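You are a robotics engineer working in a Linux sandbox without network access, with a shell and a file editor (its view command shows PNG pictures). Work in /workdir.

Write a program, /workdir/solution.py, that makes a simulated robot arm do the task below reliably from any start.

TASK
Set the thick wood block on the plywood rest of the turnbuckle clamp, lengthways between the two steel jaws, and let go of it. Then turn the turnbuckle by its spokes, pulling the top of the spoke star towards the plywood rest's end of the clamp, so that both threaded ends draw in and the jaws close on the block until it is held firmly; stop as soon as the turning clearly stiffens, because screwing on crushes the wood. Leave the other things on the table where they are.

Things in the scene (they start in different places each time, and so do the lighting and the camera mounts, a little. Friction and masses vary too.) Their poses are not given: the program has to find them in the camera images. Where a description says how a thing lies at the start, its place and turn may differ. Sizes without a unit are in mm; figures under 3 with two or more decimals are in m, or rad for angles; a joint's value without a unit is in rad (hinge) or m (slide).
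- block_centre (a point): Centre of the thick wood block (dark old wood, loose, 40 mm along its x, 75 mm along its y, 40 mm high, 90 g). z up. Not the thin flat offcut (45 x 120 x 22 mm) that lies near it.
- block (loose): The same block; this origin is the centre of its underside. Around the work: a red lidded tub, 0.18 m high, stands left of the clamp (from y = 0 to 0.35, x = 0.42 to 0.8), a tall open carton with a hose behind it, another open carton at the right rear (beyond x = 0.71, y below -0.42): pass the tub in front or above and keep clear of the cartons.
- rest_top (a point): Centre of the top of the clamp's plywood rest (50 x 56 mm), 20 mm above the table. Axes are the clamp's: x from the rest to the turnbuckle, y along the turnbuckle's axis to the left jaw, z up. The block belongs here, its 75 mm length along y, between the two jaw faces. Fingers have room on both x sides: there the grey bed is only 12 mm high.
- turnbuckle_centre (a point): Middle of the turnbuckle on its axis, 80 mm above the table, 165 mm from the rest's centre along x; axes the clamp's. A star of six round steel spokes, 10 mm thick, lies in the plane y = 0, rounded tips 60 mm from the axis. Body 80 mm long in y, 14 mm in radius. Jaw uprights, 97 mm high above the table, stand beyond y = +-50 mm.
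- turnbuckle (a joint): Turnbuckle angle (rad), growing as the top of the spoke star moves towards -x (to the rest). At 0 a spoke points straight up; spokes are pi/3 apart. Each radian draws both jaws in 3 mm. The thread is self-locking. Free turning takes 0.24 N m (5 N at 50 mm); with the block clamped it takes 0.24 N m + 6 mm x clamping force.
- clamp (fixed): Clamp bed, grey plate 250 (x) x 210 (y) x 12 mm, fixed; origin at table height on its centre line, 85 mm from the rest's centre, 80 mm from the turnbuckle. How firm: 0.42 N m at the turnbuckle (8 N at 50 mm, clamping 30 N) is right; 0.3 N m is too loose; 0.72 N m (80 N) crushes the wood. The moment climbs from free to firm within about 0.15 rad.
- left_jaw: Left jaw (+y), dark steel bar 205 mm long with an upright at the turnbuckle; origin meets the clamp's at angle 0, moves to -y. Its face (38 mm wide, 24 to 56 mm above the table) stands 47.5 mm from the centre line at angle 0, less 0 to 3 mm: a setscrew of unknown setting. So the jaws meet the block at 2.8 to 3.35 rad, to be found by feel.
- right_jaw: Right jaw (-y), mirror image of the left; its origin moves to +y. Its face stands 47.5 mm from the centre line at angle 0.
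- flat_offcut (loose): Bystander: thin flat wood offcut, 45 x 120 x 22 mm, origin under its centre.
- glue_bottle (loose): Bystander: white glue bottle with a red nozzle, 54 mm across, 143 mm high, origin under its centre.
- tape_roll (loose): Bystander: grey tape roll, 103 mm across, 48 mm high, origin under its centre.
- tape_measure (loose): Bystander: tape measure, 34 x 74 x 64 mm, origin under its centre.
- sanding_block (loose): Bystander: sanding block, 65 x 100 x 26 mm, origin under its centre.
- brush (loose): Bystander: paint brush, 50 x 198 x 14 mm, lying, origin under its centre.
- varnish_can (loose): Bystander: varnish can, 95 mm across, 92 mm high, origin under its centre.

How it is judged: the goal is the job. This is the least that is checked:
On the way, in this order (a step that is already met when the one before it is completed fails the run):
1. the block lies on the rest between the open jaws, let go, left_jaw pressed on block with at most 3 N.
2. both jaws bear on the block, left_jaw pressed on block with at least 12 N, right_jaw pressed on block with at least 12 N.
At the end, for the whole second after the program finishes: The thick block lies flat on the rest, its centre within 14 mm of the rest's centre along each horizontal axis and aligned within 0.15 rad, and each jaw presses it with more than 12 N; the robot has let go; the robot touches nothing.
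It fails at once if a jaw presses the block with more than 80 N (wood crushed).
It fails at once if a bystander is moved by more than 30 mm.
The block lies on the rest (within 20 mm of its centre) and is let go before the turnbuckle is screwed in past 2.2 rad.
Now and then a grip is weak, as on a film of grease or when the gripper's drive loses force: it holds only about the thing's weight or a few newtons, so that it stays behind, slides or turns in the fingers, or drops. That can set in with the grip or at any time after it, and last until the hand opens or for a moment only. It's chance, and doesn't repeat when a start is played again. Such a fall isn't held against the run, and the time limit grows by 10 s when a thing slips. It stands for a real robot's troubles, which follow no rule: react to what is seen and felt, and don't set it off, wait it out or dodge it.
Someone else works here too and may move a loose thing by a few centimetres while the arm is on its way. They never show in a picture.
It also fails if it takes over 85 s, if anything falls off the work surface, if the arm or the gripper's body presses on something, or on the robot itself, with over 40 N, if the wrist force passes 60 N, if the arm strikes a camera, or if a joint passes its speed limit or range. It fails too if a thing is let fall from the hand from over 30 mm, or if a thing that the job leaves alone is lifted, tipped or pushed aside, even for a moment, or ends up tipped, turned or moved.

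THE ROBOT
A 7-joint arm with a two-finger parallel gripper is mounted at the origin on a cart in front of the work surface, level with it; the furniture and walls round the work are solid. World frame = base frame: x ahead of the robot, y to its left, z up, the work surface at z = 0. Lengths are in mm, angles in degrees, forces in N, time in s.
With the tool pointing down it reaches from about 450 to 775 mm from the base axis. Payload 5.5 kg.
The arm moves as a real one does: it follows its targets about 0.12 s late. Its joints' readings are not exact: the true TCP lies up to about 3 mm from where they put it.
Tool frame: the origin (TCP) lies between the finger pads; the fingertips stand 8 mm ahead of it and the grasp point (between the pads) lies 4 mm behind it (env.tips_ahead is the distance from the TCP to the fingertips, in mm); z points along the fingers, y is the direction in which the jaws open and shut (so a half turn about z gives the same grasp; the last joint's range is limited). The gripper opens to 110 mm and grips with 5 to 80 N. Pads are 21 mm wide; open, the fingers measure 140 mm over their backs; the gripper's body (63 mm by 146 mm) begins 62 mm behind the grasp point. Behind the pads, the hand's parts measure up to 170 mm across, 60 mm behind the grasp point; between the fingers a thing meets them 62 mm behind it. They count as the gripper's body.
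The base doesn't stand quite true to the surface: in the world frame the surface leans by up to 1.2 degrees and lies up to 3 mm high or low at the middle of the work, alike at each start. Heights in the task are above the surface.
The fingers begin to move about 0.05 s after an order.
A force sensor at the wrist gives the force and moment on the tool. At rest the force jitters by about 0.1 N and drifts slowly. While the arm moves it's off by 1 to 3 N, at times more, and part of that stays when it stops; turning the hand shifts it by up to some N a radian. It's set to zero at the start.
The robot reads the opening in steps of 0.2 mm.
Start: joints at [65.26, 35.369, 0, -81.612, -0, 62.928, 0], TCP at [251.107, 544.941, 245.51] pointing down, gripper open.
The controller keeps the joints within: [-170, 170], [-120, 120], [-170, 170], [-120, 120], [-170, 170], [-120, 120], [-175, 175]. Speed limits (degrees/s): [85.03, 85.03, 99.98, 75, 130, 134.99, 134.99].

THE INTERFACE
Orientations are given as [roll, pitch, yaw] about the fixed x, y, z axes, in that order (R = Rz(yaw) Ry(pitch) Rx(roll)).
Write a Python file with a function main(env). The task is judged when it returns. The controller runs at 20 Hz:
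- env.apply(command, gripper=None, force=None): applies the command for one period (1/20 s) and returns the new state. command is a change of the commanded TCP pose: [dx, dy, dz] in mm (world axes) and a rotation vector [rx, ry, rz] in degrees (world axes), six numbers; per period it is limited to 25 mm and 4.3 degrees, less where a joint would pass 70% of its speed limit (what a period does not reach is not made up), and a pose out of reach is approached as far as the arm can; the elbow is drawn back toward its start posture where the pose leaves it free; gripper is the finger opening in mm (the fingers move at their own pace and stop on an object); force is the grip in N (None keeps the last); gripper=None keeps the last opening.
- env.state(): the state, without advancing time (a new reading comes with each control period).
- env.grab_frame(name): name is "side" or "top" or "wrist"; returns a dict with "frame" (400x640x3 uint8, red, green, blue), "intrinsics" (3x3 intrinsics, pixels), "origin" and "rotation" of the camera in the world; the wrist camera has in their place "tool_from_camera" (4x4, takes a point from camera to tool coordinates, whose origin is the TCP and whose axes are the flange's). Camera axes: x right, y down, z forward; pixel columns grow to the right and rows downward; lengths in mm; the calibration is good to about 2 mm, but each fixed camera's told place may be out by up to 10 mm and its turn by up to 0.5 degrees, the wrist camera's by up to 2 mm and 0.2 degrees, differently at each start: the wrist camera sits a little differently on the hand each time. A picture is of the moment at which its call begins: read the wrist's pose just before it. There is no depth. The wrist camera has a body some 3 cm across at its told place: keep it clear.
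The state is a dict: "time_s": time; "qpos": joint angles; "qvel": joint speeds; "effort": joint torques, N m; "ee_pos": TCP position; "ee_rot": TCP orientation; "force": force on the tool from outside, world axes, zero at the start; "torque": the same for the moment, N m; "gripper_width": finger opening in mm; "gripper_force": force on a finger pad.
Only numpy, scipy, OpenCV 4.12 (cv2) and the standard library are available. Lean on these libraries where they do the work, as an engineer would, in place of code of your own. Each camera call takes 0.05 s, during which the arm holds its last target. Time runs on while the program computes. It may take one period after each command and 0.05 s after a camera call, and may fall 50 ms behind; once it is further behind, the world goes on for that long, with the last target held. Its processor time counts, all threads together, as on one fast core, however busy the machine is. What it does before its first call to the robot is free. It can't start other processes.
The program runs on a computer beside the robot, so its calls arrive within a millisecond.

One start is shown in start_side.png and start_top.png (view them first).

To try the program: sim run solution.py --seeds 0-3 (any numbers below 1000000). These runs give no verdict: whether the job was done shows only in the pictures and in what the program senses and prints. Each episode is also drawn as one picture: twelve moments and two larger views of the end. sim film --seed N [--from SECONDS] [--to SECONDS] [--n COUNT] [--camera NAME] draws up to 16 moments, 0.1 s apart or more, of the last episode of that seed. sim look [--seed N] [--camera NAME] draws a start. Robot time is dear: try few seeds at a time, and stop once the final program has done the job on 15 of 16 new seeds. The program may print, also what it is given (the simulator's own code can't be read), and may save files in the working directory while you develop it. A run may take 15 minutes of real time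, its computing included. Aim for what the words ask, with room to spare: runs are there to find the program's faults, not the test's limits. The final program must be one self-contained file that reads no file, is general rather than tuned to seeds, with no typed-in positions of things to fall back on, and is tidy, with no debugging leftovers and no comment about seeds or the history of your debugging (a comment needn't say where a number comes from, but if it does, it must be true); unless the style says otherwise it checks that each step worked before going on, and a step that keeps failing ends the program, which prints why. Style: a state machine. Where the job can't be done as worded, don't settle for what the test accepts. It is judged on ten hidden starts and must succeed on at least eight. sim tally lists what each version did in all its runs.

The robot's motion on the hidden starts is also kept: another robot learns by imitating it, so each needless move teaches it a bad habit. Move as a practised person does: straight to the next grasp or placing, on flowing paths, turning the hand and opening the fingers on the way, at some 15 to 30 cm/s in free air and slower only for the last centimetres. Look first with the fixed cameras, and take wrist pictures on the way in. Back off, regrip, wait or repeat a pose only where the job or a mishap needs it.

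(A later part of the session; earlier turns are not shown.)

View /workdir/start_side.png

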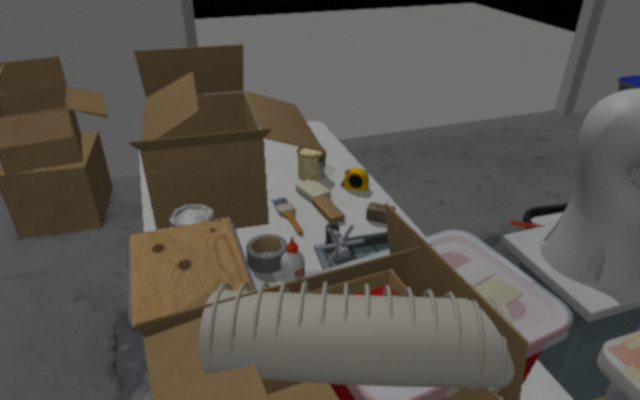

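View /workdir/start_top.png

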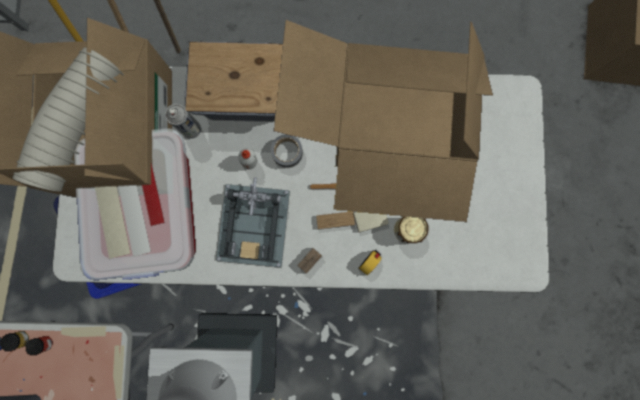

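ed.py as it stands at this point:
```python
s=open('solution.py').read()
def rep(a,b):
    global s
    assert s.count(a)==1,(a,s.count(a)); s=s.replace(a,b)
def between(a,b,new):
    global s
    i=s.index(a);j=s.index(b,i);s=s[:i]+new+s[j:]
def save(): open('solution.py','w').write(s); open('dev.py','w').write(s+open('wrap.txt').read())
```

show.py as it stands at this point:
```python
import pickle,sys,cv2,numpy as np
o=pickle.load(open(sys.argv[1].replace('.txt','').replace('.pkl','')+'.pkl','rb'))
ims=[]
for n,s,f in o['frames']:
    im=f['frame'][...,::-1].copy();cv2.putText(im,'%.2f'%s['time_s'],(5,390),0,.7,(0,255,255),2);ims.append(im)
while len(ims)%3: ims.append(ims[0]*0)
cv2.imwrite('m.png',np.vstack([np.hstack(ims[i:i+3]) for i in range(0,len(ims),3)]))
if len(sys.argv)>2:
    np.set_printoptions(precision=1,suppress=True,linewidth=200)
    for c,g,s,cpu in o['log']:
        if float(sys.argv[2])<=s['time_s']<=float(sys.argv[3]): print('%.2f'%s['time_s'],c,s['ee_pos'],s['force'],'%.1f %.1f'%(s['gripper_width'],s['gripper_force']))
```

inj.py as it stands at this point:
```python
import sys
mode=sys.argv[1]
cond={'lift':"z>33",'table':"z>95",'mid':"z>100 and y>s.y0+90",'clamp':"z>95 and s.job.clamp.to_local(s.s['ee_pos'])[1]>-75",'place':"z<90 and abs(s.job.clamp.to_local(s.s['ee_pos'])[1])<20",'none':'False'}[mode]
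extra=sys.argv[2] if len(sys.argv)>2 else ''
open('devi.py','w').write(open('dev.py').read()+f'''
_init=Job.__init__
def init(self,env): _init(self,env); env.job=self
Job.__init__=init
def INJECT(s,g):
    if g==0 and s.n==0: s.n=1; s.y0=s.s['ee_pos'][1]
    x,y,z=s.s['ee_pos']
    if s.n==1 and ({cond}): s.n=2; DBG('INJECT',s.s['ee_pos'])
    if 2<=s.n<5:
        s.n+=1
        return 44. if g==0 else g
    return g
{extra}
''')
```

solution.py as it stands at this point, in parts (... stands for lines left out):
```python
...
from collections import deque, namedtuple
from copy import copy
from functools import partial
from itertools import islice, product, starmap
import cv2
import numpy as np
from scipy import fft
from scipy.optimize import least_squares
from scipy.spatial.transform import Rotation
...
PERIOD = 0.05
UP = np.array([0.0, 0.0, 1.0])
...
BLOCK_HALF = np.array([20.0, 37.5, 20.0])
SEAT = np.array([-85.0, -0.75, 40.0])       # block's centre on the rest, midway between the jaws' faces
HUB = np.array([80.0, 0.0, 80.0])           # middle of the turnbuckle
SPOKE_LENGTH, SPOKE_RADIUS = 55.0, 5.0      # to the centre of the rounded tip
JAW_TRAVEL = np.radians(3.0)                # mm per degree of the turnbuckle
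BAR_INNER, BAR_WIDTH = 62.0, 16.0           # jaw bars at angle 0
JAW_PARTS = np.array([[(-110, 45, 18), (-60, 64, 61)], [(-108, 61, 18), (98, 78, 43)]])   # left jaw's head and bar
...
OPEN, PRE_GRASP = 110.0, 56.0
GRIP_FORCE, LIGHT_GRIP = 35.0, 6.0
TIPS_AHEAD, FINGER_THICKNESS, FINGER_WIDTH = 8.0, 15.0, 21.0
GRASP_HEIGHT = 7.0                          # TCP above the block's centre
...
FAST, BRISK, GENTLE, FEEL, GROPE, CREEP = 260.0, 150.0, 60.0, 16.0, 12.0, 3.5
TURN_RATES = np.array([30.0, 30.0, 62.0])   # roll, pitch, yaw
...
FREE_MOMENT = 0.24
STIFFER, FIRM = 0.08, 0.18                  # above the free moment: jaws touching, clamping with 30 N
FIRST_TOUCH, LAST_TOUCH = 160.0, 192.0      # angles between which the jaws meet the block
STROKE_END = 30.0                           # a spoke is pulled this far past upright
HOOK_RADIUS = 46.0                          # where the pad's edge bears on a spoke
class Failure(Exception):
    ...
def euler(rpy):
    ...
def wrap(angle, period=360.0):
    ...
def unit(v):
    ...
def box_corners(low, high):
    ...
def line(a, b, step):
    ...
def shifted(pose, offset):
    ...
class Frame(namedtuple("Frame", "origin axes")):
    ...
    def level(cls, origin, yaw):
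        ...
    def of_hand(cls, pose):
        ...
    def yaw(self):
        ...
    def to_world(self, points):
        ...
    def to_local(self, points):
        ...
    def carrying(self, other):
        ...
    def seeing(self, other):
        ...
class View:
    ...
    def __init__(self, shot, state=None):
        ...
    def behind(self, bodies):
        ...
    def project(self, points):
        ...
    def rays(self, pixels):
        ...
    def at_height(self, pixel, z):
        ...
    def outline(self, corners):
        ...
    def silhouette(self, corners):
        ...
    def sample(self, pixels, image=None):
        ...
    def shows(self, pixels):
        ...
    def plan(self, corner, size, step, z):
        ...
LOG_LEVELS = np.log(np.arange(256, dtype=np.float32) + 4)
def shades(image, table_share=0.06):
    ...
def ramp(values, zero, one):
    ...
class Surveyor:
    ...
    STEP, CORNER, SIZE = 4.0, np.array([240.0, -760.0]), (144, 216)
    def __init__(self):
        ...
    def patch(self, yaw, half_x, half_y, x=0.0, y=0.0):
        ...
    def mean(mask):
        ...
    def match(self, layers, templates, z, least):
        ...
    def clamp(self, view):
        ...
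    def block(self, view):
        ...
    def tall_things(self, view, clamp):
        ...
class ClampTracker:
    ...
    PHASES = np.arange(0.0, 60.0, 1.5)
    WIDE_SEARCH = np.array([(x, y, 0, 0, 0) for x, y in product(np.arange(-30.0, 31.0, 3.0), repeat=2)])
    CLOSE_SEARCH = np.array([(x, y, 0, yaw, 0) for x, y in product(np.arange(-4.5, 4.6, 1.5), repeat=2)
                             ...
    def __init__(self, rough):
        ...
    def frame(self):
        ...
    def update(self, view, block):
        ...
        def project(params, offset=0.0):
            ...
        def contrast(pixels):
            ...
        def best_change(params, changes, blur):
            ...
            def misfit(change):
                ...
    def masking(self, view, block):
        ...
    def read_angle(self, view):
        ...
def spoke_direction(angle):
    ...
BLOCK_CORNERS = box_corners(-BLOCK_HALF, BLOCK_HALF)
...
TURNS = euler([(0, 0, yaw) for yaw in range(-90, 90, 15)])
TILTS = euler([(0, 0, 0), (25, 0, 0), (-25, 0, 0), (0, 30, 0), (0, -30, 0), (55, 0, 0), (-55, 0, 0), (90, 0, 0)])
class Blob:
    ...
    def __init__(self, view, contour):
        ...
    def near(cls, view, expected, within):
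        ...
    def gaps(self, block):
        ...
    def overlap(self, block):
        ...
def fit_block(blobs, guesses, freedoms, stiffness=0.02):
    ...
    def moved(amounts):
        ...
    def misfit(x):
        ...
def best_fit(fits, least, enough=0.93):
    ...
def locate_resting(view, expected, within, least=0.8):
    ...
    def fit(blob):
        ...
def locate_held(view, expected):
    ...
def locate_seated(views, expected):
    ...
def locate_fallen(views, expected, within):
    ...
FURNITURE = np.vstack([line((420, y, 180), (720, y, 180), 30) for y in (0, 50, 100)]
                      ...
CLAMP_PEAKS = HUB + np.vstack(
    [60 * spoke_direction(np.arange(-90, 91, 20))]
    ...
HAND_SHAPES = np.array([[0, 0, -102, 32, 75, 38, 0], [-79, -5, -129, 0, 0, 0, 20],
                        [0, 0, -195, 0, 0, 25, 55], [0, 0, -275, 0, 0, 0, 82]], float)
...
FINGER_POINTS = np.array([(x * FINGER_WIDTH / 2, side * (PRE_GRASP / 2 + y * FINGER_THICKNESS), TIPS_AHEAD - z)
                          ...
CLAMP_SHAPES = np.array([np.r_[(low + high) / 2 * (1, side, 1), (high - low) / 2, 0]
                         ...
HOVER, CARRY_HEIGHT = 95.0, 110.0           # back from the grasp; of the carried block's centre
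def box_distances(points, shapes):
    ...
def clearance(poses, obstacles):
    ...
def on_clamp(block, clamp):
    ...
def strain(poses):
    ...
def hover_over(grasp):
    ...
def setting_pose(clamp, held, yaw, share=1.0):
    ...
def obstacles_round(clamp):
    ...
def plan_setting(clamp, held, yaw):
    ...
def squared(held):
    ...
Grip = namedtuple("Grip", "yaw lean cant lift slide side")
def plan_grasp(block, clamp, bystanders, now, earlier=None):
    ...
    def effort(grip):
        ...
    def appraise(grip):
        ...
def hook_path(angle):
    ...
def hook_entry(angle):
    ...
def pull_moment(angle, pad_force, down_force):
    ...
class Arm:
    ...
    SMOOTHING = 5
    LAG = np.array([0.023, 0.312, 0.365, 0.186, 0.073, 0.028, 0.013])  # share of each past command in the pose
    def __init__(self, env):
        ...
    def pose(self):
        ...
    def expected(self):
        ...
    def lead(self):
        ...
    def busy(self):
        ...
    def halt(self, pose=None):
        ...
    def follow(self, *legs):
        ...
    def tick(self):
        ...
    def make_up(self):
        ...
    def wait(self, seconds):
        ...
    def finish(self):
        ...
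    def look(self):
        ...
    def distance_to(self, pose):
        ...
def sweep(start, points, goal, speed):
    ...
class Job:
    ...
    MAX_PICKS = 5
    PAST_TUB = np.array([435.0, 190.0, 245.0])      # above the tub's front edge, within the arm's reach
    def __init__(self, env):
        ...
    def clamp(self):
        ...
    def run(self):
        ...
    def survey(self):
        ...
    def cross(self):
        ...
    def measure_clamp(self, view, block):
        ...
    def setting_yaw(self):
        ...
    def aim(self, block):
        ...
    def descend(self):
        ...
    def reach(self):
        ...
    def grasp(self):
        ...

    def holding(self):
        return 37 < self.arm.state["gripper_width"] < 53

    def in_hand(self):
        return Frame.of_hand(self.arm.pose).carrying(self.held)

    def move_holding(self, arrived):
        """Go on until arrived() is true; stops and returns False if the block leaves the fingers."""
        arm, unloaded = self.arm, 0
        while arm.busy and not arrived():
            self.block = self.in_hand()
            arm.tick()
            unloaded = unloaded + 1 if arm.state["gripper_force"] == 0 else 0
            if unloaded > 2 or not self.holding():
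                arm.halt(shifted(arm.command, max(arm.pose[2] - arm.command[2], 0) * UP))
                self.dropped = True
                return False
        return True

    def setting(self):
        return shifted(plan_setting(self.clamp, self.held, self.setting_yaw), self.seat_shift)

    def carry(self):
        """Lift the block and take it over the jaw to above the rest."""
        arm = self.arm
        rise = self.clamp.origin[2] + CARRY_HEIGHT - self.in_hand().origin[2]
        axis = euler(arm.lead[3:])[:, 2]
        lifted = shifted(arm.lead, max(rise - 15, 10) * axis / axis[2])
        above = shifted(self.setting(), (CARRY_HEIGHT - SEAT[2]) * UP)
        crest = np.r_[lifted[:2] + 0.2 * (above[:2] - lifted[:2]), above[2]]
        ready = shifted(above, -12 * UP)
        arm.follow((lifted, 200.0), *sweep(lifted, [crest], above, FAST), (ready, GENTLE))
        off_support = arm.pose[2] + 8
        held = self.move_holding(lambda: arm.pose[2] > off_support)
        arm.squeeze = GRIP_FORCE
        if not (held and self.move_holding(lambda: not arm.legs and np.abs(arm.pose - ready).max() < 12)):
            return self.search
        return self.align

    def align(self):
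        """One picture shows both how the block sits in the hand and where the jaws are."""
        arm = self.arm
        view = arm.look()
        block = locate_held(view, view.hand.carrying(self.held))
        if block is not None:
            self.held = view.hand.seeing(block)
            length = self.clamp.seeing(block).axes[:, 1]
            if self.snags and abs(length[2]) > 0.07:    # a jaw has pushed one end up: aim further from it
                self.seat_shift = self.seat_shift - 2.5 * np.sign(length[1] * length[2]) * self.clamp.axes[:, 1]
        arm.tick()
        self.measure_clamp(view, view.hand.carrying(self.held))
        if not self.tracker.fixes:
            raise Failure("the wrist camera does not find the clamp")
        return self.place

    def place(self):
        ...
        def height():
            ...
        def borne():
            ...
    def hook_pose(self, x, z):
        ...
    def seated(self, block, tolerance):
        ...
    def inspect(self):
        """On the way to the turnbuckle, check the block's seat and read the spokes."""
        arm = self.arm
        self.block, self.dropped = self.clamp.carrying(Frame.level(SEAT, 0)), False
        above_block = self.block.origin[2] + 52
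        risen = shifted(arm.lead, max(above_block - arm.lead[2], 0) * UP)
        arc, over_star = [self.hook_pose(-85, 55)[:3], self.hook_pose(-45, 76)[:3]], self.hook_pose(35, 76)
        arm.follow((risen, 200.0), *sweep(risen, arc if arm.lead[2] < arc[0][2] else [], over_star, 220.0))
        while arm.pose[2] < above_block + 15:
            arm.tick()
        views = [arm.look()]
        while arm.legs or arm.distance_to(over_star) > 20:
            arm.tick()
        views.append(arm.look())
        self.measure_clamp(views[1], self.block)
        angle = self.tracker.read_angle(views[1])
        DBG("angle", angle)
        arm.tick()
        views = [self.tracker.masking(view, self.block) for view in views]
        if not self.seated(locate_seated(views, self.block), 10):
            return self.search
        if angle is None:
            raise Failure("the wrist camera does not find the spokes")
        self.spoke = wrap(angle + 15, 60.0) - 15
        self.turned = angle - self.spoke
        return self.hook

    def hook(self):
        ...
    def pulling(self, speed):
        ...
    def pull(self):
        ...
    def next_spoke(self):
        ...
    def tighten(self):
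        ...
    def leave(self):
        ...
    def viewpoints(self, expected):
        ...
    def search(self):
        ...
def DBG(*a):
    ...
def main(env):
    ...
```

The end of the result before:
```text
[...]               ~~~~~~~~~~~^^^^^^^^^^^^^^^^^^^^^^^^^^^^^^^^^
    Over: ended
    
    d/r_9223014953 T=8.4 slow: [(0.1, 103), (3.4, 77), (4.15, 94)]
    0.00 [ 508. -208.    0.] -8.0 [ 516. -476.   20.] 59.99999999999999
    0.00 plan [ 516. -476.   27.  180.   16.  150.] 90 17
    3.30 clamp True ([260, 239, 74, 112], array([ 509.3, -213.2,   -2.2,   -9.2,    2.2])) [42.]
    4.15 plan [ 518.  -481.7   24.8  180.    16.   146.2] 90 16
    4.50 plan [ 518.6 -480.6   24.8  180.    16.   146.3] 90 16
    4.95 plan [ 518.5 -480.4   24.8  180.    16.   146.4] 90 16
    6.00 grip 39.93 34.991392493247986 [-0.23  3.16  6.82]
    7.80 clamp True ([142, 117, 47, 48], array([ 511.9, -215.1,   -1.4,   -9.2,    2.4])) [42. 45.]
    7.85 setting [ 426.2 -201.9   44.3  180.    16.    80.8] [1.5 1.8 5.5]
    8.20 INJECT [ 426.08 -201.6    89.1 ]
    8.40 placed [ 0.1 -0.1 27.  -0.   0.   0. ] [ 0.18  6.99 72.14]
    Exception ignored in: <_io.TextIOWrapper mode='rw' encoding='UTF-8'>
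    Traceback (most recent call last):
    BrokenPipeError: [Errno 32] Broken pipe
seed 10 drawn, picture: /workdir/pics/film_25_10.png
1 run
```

```bash
cd /workdir && cat > lg.py <<'E'
import pickle,numpy as np,sys
np.set_printoptions(precision=1,suppress=True,linewidth=200)
o=pickle.load(open('d/r_%s.pkl'%sys.argv[1],'rb'))
for c,g,s,_ in o['log']:
    if float(sys.argv[2])<s['time_s']<float(sys.argv[3]): print('%.2f'%s['time_s'],np.array(s['ee_pos']),np.array(s['ee_rot']),np.array(s['force']),round(s['gripper_width'],1),round(s['gripper_force'],1),g)
E
python3 lg.py 9223014953 7.4 9; sim film --seed 10 --from 7.9 --to 8.42 --n 6 --camera wrist
```

```text
7.45 [ 441.4 -256.5  114.8] [-180.    15.9   94.5] [ 2.   0.7 -1.6] 39.9 35.0 0.0
7.50 [ 437.9 -244.   114.8] [-180.    15.9   91.5] [2.1 1.1 0.2] 39.9 35.0 0.0
7.55 [ 434.6 -232.1  114.7] [-180.    15.9   88.6] [ 1.8  1.  -0.1] 39.9 35.0 0.0
7.60 [ 431.7 -221.6  114.2] [-180.    15.9   86.1] [2.3 1.7 0.4] 39.9 35.0 0.0
7.65 [ 429.3 -213.2  113.3] [-180.    15.9   84.1] [ 2.6  1.7 -0.3] 39.9 35.0 0.0
7.70 [ 427.5 -207.   111.8] [-180.    16.    82.6] [ 2.1  1.6 -0. ] 39.9 35.0 0.0
7.80 [ 425.9 -201.4  108.5] [-180.    16.    81.2] [ 2.2  0.8 -0.8] 39.9 35.0 0.0
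7.85 [ 425.5 -200.7  107.2] [-180.   16.   81.] [ 2.2 -0.1 -0.5] 39.9 35.0 0.0
7.90 [ 425.4 -200.4  105.7] [-180.    16.    80.9] [ 2.  -0.5 -1.1] 39.9 35.0 0.0
7.95 [ 425.4 -200.4  104.1] [-180.    16.    80.8] [ 1.9 -0.4 -0.3] 39.9 35.0 0.0
8.00 [ 425.4 -200.5  102.3] [-180.    16.    80.8] [ 1.9 -1.  -0.6] 39.9 35.0 0.0
8.05 [ 425.6 -200.7  100. ] [180.   16.   80.8] [ 2.1 -0.6 -0.1] 39.9 35.0 0.0
8.10 [ 425.8 -201.    97. ] [180.   16.   80.8] [ 2.2 -0.1  0.2] 39.9 35.0 0.0
8.15 [ 425.9 -201.3   93.3] [180.   16.   80.8] [ 2.2  0.5 -0.3] 39.9 35.0 0.0
8.20 [ 426.1 -201.6   89.1] [180.   16.   80.8] [ 1.7 -0.  -0.3] 39.9 35.0 0.0
8.25 [ 426.1 -201.7   84.6] [180.   16.   80.8] [ 1.5 -0.5 -0.4] 39.9 35.0 44.0
8.30 [ 426.2 -201.8   80.2] [-180.    16.    80.8] [ 2.3 -0.4  0.6] 42.6 0.0 44.0
8.35 [ 426.2 -201.9   75.7] [-180.    16.    80.8] [ 1.9 -0.8  0.5] 43.6 0.0 44.0
8.40 [ 426.3 -201.9   71.3] [180.   16.   80.8] [ 0.2  7.  72.1] 43.8 38.4 0.0
picture: /workdir/pics/part_1_10.png
```

View /workdir/pics/part_1_10.png

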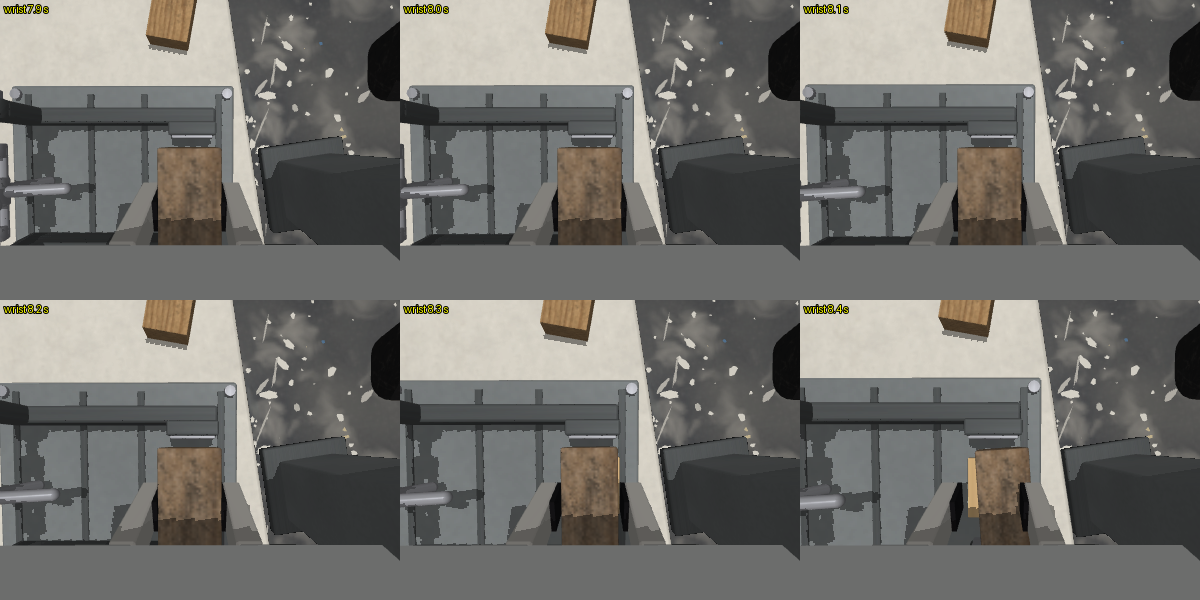

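```bash
cd /workdir && python3 - <<'E'
import pickle,glob,numpy as np
for fn in sorted(glob.glob('d/r_*.pkl'))[4:]:
    o=pickle.load(open(fn,'rb'));on=False;out=[];m=99
    for c,g,s,_ in o['log']:
        if g!=0: on=False
        elif s['gripper_force']>5: on=True
        if on:
            m=min(m,s['gripper_force'])
            if s['gripper_force']<3: out.append((round(s['time_s'],2),round(s['gripper_force'],1),round(s['gripper_width'],1)))
    print(fn,round(m,1),out[:8])
E
```

```text
d/r_9221229816.pkl 6.0 []
d/r_9221497293.pkl 6.0 []
d/r_9221535131.pkl 99 []
d/r_9221618063.pkl 6.0 []
d/r_9221677830.pkl 99 []
d/r_9221877634.pkl 6.0 []
d/r_9221949184.pkl 6.0 []
d/r_9222021256.pkl 5.4 []
d/r_9222084967.pkl 6.0 []
d/r_9222254662.pkl 6.0 []
d/r_9222325062.pkl 6.0 []
d/r_9222369440.pkl 34.9 []
d/r_9222626606.pkl 35.0 []
d/r_9222775828.pkl 6.0 []
d/r_9222853560.pkl 6.0 []
d/r_9222933856.pkl 6.0 []
d/r_9223014953.pkl 35.0 []
```

```bash
cd /workdir && python3 - <<'E'
from ed import *
between("    def move_holding(","    def setting(self)",'''    def move_holding(self, arrived):
        """Go on until arrived() is true; stops and returns False if the block leaves the fingers."""
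        arm = self.arm
        while arm.busy and not arrived():
            self.block = self.in_hand()
            arm.tick()
            if not self.holding():      # stop at once, so as not to come down on a falling block
                legs = arm.legs or [(arm.lead, GENTLE)]
                arm.halt(np.r_[arm.command[:2], max(arm.command[2], arm.pose[2] + 4), arm.command[3:]])
                arm.wait(0.15)
                if not self.holding():
                    self.dropped = True
                    return False
                arm.follow(*legs)
        return True

''')
rep("""        return 37 < self.arm.state["gripper_width"] < 53
""","""        return 37 < self.arm.state["gripper_width"] < 53 and self.arm.state["gripper_force"] > 0
""")
save()
E
sed -i 's/z<90 and abs/z<100 and abs/' inj.py; python3 inj.py place && sim run devi.py --seeds 10
```

```text
seed 10: ran (13.47 s, 0.07 s of it while the program computed)
  peaks (forces smoothed over 0.04 s; joint_speed as a share of its limit): {'wrist_N': 5.04, 'joint_speed': 0.67}
  printed:
    Stopped: the block is lost
    d/r_9223101031 T=12.1 slow: [(8.88, 208), (9.88, 100), (10.28, 128), (11.12, 380), (11.68, 64)]
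    0.00 [ 508. -208.    0.] -8.0 [ 516. -476.   20.] 59.99999999999999
    0.00 plan [ 516. -476.   27.  180.   16.  150.] 90 17
    3.30 clamp True ([260, 239, 74, 112], array([ 509.3, -213.2,   -2.2,   -9.2,    2.2])) [42.]
    4.15 plan [ 518.  -481.7   24.8  180.    16.   146.2] 90 16
    4.50 plan [ 518.6 -480.6   24.8  180.    16.   146.3] 90 16
    4.95 plan [ 518.5 -480.4   24.8  180.    16.   146.4] 90 16
    6.00 grip 39.93 34.991392493247986 [-0.23  3.16  6.82]
    7.80 clamp True ([142, 117, 47, 48], array([ 511.9, -215.1,   -1.4,   -9.2,    2.4])) [42. 45.]
    7.85 setting [ 426.2 -201.9   44.3  180.    16.    80.8] [1.5 1.8 5.5]
    8.05 INJECT [ 425.57 -200.74   99.98]
    8.65 seat [-66.4   2.2 -20. ] 8.4 0.0
    8.65 plan [ 362.7 -189.5   25.6  180.    -8.    89.2] 90 35
    8.88 plan [ 354.2 -190.2   25.6  180.    -8.    81.5] 90 35
seed 10 drawn, picture: /workdir/pics/film_26_10.png
1 run
```

```bash
cd /workdir && sed -n '/INJECT/,$p' d/r_9223101031.txt | cut -c1-120; python3 show.py d/r_9223101031 7 13 >/dev/null
```

View /workdir/m.png

```text
8.05 INJECT [ 425.57 -200.74   99.98]
8.30 STATE search
8.65 fit 3 [ 362.3 -190.2   18.6] -0.4 [0. 0. 1.] 0.874
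8.65 fit 3 [ 362.7 -189.5   18.6] -0.8 [0. 0. 1.] 0.886
8.65 fit 3 [ 327.4 -191.4   18.6] 74.0 [0. 0. 1.] 0.191
8.65 seat [-66.4   2.2 -20. ] 8.4 0.0
8.65 plan [ 362.7 -189.5   25.6  180.    -8.    89.2] 90 35
8.65 STATE reach
8.70 fit 3 [ 353.4 -190.7   18.6] -8.4 [0. 0. 1.] 0.895
8.70 fit 3 [ 354.2 -190.2   18.6] -8.5 [0. 0. 1.] 0.922
8.70 fit 3 [ 359.5 -191.3   18.6] -5.9 [0. 0. 1.] 0.783
8.70 fit 3 [ 359.2 -184.7   18.6] -3.6 [0. 0. 1.] 0.295
8.88 plan [ 354.2 -190.2   25.6  180.    -8.    81.5] 90 35
9.78 fit 3 [ 421.8 -177.2   18.6] 3.5 [0. 0. 1.] 0.673
9.78 fit 3 [ 420.4 -177.8   18.6] 6.3 [0. 0. 1.] 0.647
9.78 STATE search
10.18 fit 3 [ 442.1 -207.1   18.6] -98.1 [0. 0. 1.] 0.441
10.18 fit 3 [ 425.8 -184.2   18.6] -24.2 [0. 0. 1.] 0.723
```

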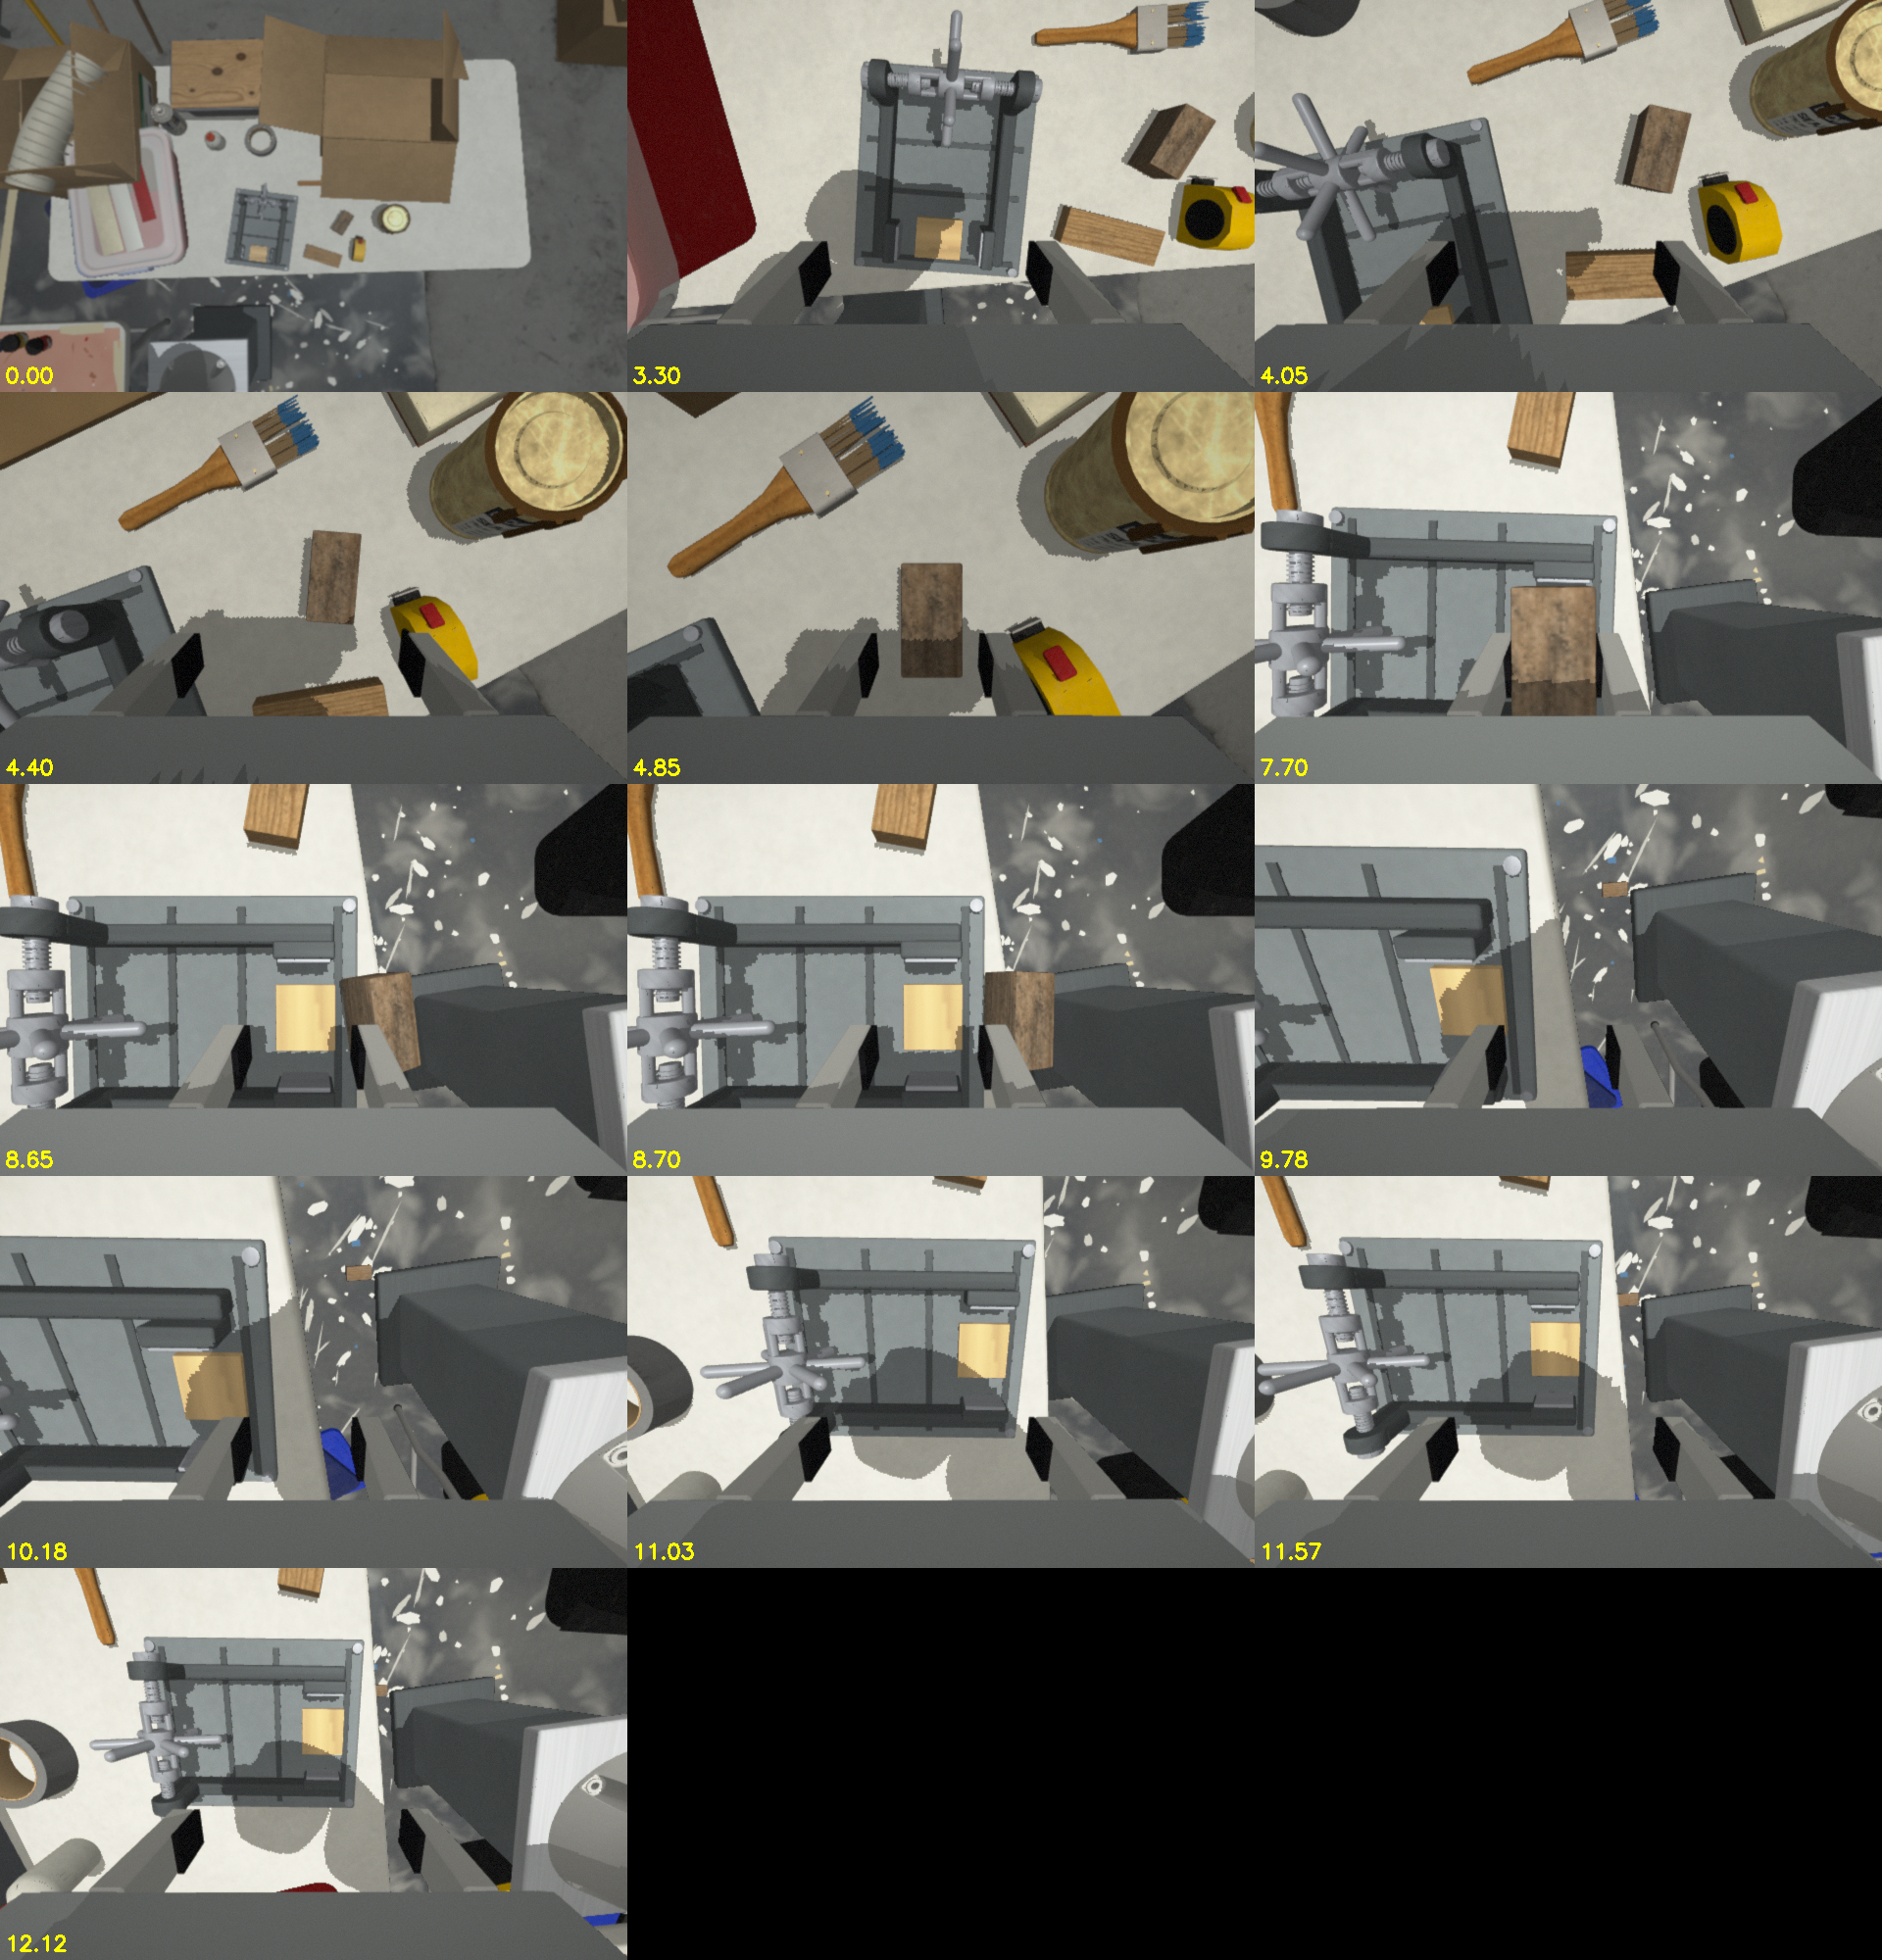

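```bash
cd /workdir && sed -i 's/return 44\. if/return 41. if/' inj.py; python3 inj.py place && sim run devi.py --seeds 11; python3 inj.py none '
_al=Job.align
def al(self):
    r=_al(self)
    if not self.snags: self.seat_shift=self.clamp.axes[:,1]*11
    return r
Job.align=al' && sim run devi.py --seeds 12
```

```text
seed 11: ran (19.97 s, 0.07 s of it while the program computed)
  peaks (forces smoothed over 0.04 s; joint_speed as a share of its limit): {'wrist_N': 11.79, 'joint_speed': 0.55}
  printed:
    Block clamped; the turnbuckle stands at 179 degrees.
    d/r_9223180994 T=18.6 slow: [(3.52, 212), (4.02, 143), (8.37, 128), (10.02, 120)]
    0.00 [ 496. -180.    0.] -12.0 [ 376. -400.   20.] 0.0
    0.00 plan [ 376. -400.   27.  180.    0.  270.] 270 35
    3.35 clamp True ([260, 230, 102, 79], array([ 515. , -184.9,   -1.8,  -12.2,    2. ])) [39.]
    4.02 plan [ 391.2 -404.7   25.2  180.     0.   268. ] 270 35
    4.37 plan [ 392.  -403.6   25.2  180.     0.   267.6] 270 35
    4.77 plan [ 392.  -401.    25.2  180.     0.   267.3] 270 35
    5.82 grip 39.93 34.98497128486633 [-0.89  1.71 10.44]
    7.42 clamp True ([194, 169, 79, 55], array([ 515.3, -180.8,   -0.3,  -12.3,    1.9])) [39. 37.]
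    7.47 setting [ 432.1 -162.7   45.1  180.     0.   257.7] [ 0.7 -0.1  5.4]
    7.72 INJECT [ 431.94 -165.48   97.91]
    8.82 seat [ 4.7 -4.  -0.3] -2.8 0.0
    9.82 clamp True ([202, 171, 63, 73], array([ 516. , -180.5,   -0.9,  -12.3,    1.6])) [39. 37. 31.]
    9.92 angle 36.0
    9.97 seat [ 4.2 -4.  -1.8] -2.5 -0.01
    18.62 seat [ 3.9 -2.8  0.6] -0.2 0.0
seed 11 drawn, picture: /workdir/pics/film_27_11.png
1 run
seed 12: ran (52.9 s, 0.95 s of it while the program computed)
  peaks (forces smoothed over 0.04 s; joint_speed as a share of its limit): {'wrist_N': 33.83, 'joint_speed': 0.67}
  printed:
    Stopped: the block could not be brought onto the rest
    d/r_9223362041 T=51.2 slow: [(0.1, 64), (3.45, 175), (3.85, 103), (7.65, 100), (8.65, 96), (9.7, 80), (12.25, 121), (12.6, 92), (18.86, 64), (22.11, 78), (22.46, 144), (24.07, 140), (31.38, 70), (41.08, 116), (50.27, 61), (50.62, 68)]
    0.00 [ 544. -204.    0.] -8.0 [ 468. -360.   20.] 67.5
    0.00 plan [ 468.  -360.    27.   180.     0.   157.5] 90 30
    3.30 clamp True ([250, 224, 79, 110], array([ 545.1, -211.7,    0.9,   -8.6,    0.9])) [17.]
    3.85 plan [ 469.2 -372.3   27.9  180.     0.   161.5] 90 25
    4.20 plan [ 469.5 -371.8   27.9  180.     0.   161. ] 90 25
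    4.60 plan [ 469.5 -371.6   27.9  180.     0.   160.9] 90 25
    5.65 grip 39.93 35.000596046447754 [-1.39  2.64  7.4 ]
    7.65 clamp True ([176, 137, 54, 68], array([ 544.4, -214.2,    0.9,   -8.8,    1.1])) [17. 22.]
    7.70 setting [ 461.3 -191.8   47.5  180.    -0.    81.2] [0.7 0.5 6.6]
    8.20 placed [ 0.1 -0.3 33.5 -0.   0.   0. ] [ 0.32 -5.5  19.47]
    8.65 clamp True ([185, 145, 54, 57], array([ 544.2, -214.2,    0.9,   -8.7,    1.1])) [17. 22. 22.]
    8.70 setting [ 460.7 -194.8   48.1  180.    -0.    81.3] [3.7 0.4 7.2]
    9.20 placed [-0.  -0.  27.9  0.   0.  -0. ] [-3.34 -4.64 17.81]
    9.70 clamp True ([179, 141, 58, 60], array([ 544.2, -214.1,    1.1,   -8.7,    1.2])) [17. 22. 22. 23.]
    9.75 setting [ 460.6 -196.3   46.   180.    -0.    81.3] [5.4 0.4 4.9]
    10.65 placed [ 0.1 -0.   3.  -0.   0.  -0. ] [-0.55  1.54 12.37]
    12.05 clamp True ([202, 164, 70, 76], array([ 543.8, -212.9,    0.6,   -8.5,    1.2])) [17. 22. 22. 23. 22.]
    12.15 angle 15.0
    12.20 seat [ 1.1  7.1 17.2] -0.8 0.52
    13.20 plan [ 461.1 -193.3   73.2  180.     0.    80.4] 90 32
    13.51 plan [ 460.6 -194.    73.2  180.     0.    80. ] 90 32
    14.16 plan [ 460.6 -194.    73.2  180.     0.    80.6] 90 32
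    17.31 grip 39.93 8.969944417476654 [0.91 0.31 1.63]
    18.86 clamp True ([133, 113, 62, 43], array([ 543.9, -210.5,    4. ,   -8.4,    0.5])) [17. 22. 22. 23. 22.  9.]
    18.91 setting [ 462.1 -179.1   58.1  180.    30.5   81.6] [-0.4  0.6 16.6]
    20.36 placed [ 0.3 -0.1 -8.4  0.   0.   0. ] [0.69 0.86 0.44]
    21.91 clamp True ([203, 163, 57, 74], array([ 544. , -212.8,    0.4,   -8.5,    0.9])) [17. 22. 22. 23. 22.  9. 17.]
    22.01 angle 15.0
    22.06 seat [-0.1 13.2 15.8] 5.2 0.12
    23.06 plan [ 459.  -186.4   77.   180.    -8.    81.8] 90 38
    23.43 plan [ 459.2 -186.3   77.   180.    -8.    79.6] 90 38
    24.07 plan [ 461.2 -187.8   77.   180.    -8.    76.7] 90 38
    27.23 grip 41.14 8.676133787375875 [1.24 0.81 0.69]
    28.88 clamp True ([145, 121, 67, 45], array([ 544.6, -211.7,    2.4,   -8.6,    0.6])) [17. 22. 22. 23. 22.  9. 17. 11.]
    28.93 setting [ 461.4 -177.5   58.6  180.    25.4   81.4] [-3.2  2.4 19.5]
    29.82 placed [ 0.7 -0.2  2.7 -0.   0.  -0. ] [ 0.27  1.7  12.38]
    31.18 clamp True ([201, 160, 66, 71], array([ 544. , -212.9,    0.9,   -8.6,    1.3])) [17. 22. 22. 23. 22.  9. 17. 11. 25.]
    31.27 angle 16.5
    31.32 seat [-0.6 14.8 16.2] -0.4 0.56
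    32.33 plan [ 459.9 -186.2   74.8  180.     0.    80.3] 90 20
    32.48 plan [ 459.9 -186.4   74.8  180.     0.    79.2] 90 20
    33.12 plan [ 460.7 -186.5   74.8  180.     0.    79.6] 90 20
    36.27 grip 40.172 8.919602483510971 [1.25 0.5  0.69]
    37.98 clamp True ([130, 112, 60, 41], array([ 544.3, -210.6,    2.8,   -8.5,    0.4])) [17. 22. 22. 23. 22.  9. 17. 11. 25.  8.]
    38.02 setting [ 463.7 -172.4   76.2  180.    35.8   81.5] [ 6.8  0.4 36.3]
    38.98 placed [ 0.8 -0.6  2.6  0.   0.1 -0. ] [ 0.05 -1.05 12.36]
    40.52 clamp True ([202, 162, 62, 75], array([ 544. , -212.8,    0.3,   -8.6,    1. ])) [17. 22. 22. 23. 22.  9. 17. 11. 25.  8. 19.]
    40.62 angle 16.5
    40.67 seat [ 0.6 13.1 15.4] 4.7 0.12
    41.67 plan [ 462.5 -187.6   75.9  180.     0.    80.1] 90 25
    42.02 plan [ 462.4 -187.7   75.9  180.     0.    79.6] 90 25
    42.67 plan [ 462.2 -188.1   75.9  180.     0.    80.8] 90 25
    45.83 grip 39.93 34.9620258808136 [0.92 0.22 0.83]
    47.48 clamp True ([131, 114, 65, 36], array([ 544.3, -210.9,    2.8,   -8.5,    0.7])) [17. 22. 22. 23. 22.  9. 17. 11. 25.  8. 19. 13.]
    47.52 setting [ 462.8 -177.6   56.5  180.    34.7   81.5] [-0.9  0.6 17.3]
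    48.42 placed [ 0.6 -0.2  2.9  0.   0.  -0. ] [ 1.07  0.97 12.81]
    50.08 clamp True ([200, 161, 69, 75], array([ 543.8, -212.7,    0.3,   -8.5,    1. ])) [17. 22. 22. 23. 22.  9. 17. 11. 25.  8. 19. 13. 19.]
    50.17 angle 16.5
    50.23 seat [ 1.  13.3 17.5] -0.2 0.56
    51.23 plan [ 459.8 -187.8   78.   180.   -16.    81.3] 90 45
seed 12 drawn, picture: /workdir/pics/film_28_12.png
1 run
```

```bash
cd /workdir && python3 - <<'E'
from ed import *
rep("""            length = self.clamp.seeing(block).axes[:, 1]
            if self.snags and abs(length[2]) > 0.07:    # a jaw has pushed one end up: aim further from it
                self.seat_shift = self.seat_shift - 2.5 * np.sign(length[1] * length[2]) * self.clamp.axes[:, 1]
""","""            if self.snags:
                self.mind_jaw(block)
""")
rep("""    def carry(self):
""",'''    def mind_jaw(self, block):
        """If a jaw has pushed one end of the block up, aim further from that jaw."""
        length = self.clamp.seeing(block).axes[:, 1]
        if abs(length[2]) > 0.07:
            self.seat_shift = self.seat_shift - 2.5 * np.sign(length[1] * length[2]) * self.clamp.axes[:, 1]

    def carry(self):
''')
rep("""        views = [self.tracker.masking(view, self.block) for view in views]
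        if not self.seated(locate_seated(views, self.block), 10):
            return self.search
""","""        block = locate_seated([self.tracker.masking(view, self.block) for view in views], self.block)
        if not self.seated(block, 10):
            if block is not None:
                self.mind_jaw(block)
            return self.search
""")
save()
E
python3 inj.py none '
_al=Job.align
def al(self):
    r=_al(self)
    if not self.snags: self.seat_shift=self.clamp.axes[:,1]*11
    return r
Job.align=al' && sim run devi.py --seeds 12
```

```text
seed 12: ran (50.62 s, 0.07 s of it while the program computed)
  peaks (forces smoothed over 0.04 s; joint_speed as a share of its limit): {'wrist_N': 37.72, 'joint_speed': 0.67}
  printed:
    Block clamped; the turnbuckle stands at 167 degrees.
    d/r_9223519812 T=49.3 slow: [(0.1, 75), (3.4, 64), (3.8, 92), (12.2, 66), (12.55, 68), (21.85, 81), (22.2, 140), (31.07, 82), (31.42, 120), (40.42, 81)]
    0.00 [ 544. -204.    0.] -8.0 [ 468. -360.   20.] 67.5
    0.00 plan [ 468.  -360.    27.   180.     0.   157.5] 90 30
    3.30 clamp True ([250, 224, 79, 110], array([ 545.1, -211.7,    0.9,   -8.6,    0.9])) [17.]
    3.80 plan [ 469.2 -372.3   27.9  180.     0.   161.6] 90 25
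    4.15 plan [ 469.4 -371.7   27.9  180.     0.   160.8] 90 25
    4.55 plan [ 469.5 -371.6   27.9  180.     0.   160.9] 90 25
    5.60 grip 39.93 35.00036180019379 [-1.4   2.56  7.61]
    7.60 clamp True ([175, 136, 53, 66], array([ 544.4, -214.2,    0.9,   -8.8,    1.1])) [17. 21.]
    7.65 setting [ 461.4 -191.9   47.1  180.    -0.    81.2] [0.9 0.5 6.2]
    8.15 placed [ 0.1 -0.3 33.8 -0.   0.   0. ] [-1.08 -5.63 19.67]
    8.60 clamp True ([184, 144, 57, 65], array([ 544.1, -214.1,    1.1,   -8.8,    1.4])) [17. 21. 27.]
    8.65 setting [ 460.7 -194.7   48.   180.    -0.    81.2] [3.9 0.4 6.9]
    9.15 placed [-0.  -0.  27.6  0.   0.   0. ] [-2.01 -6.57 18.2 ]
    9.65 clamp True ([179, 140, 61, 60], array([ 544. , -214.1,    1.4,   -8.7,    1.3])) [17. 21. 27. 24.]
    9.70 setting [ 460.4 -196.3   46.1  180.    -0.    81.3] [5.4 0.3 4.7]
    10.60 placed [ 0.1 -0.1  2.9 -0.   0.  -0. ] [-0.54  1.46 12.57]
    12.00 clamp True ([202, 164, 70, 79], array([ 544. , -212.9,    1.1,   -8.5,    1.2])) [17. 21. 27. 24. 23.]
    12.10 angle 16.5
    12.15 seat [ 0.2  7.7 15.3] -1.2 0.54
    13.15 plan [ 460.9 -193.7   73.7  180.     0.    79.8] 90 31
    13.30 plan [ 460.7 -194.    73.7  180.     0.    79.8] 90 31
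    13.85 plan [ 460.5 -193.9   73.7  180.     0.    80.7] 90 31
    17.00 grip 39.93 8.977060317993164 [0.97 0.26 1.7 ]
    18.55 clamp True ([131, 113, 62, 43], array([ 544.3, -210.9,    3. ,   -8.4,    0.3])) [17. 21. 27. 24. 23.  6.]
    18.60 setting [ 462.1 -181.9   56.6  180.    31.6   81.6] [-0.5  0.6 16.2]
    20.05 placed [ 0.2 -0.1 -8.3  0.   0.   0. ] [0.81 0.71 0.66]
    21.65 clamp True ([200, 159, 67, 74], array([ 543.9, -212.7,    0.4,   -8.5,    0.9])) [17. 21. 27. 24. 23.  6. 17.]
    21.75 angle 16.5
    21.80 seat [ 0.6  8.3 16.6] -0.0 0.52
    22.80 plan [ 461.3 -193.4   73.1  180.     0.    80.3] 90 31
    23.02 plan [ 461.6 -194.    73.1  180.     0.    80. ] 90 31
    23.67 plan [ 460.8 -193.6   73.1  180.     0.    81.7] 90 31
    26.82 grip 39.93 34.9817955493927 [1.03 0.44 1.07]
    28.37 clamp True ([131, 114, 65, 42], array([ 544.3, -210.8,    3.1,   -8.4,    0.5])) [17. 21. 27. 24. 23.  6. 17. 10.]
    28.42 setting [ 462.  -184.4   56.3  180.    31.7   81.6] [-0.6  0.3 15.9]
    29.32 placed [ 0.6 -0.3  2.6  0.   0.  -0. ] [-0.01  2.43 12.58]
    30.87 clamp True ([202, 161, 69, 74], array([ 543.9, -212.8,    0.4,   -8.7,    0.9])) [17. 21. 27. 24. 23.  6. 17. 10. 17.]
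    30.97 angle 16.5
    31.02 seat [ 1.1  8.6 16.6] -0.0 0.52
    32.02 plan [ 460.6 -192.1   72.   180.     0.    80. ] 90 31
    32.17 plan [ 460.5 -192.6   72.   180.     0.    79.4] 90 31
    32.72 plan [ 461.2 -192.7   72.   180.     0.    80.3] 90 31
    35.87 grip 40.172 8.953451067209244 [1.27 0.6  1.04]
    37.47 clamp True ([125, 108, 53, 43], array([ 544.3, -210.8,    3. ,   -8.5,    0.3])) [17. 21. 27. 24. 23.  6. 17. 10. 17.  7.]
    37.52 setting [ 461.2 -186.9   54.   180.    32.5   81.5] [-1.4  0.8 13.9]
    38.62 placed [ 0.8 -0.2 -1.6  0.   0.   0. ] [-0.95 -1.11 10.99]
    40.22 clamp True ([202, 161, 67, 75], array([ 543.9, -212.8,    0.3,   -8.6,    1.1])) [17. 21. 27. 24. 23.  6. 17. 10. 17.  7. 22.]
    40.32 angle 16.5
    40.37 seat [1.2 5.6 1.6] -0.1 0.02
    49.27 seat [1.2 1.7 2.7] 1.0 0.0
seed 12 drawn, picture: /workdir/pics/film_29_12.png
1 run
```

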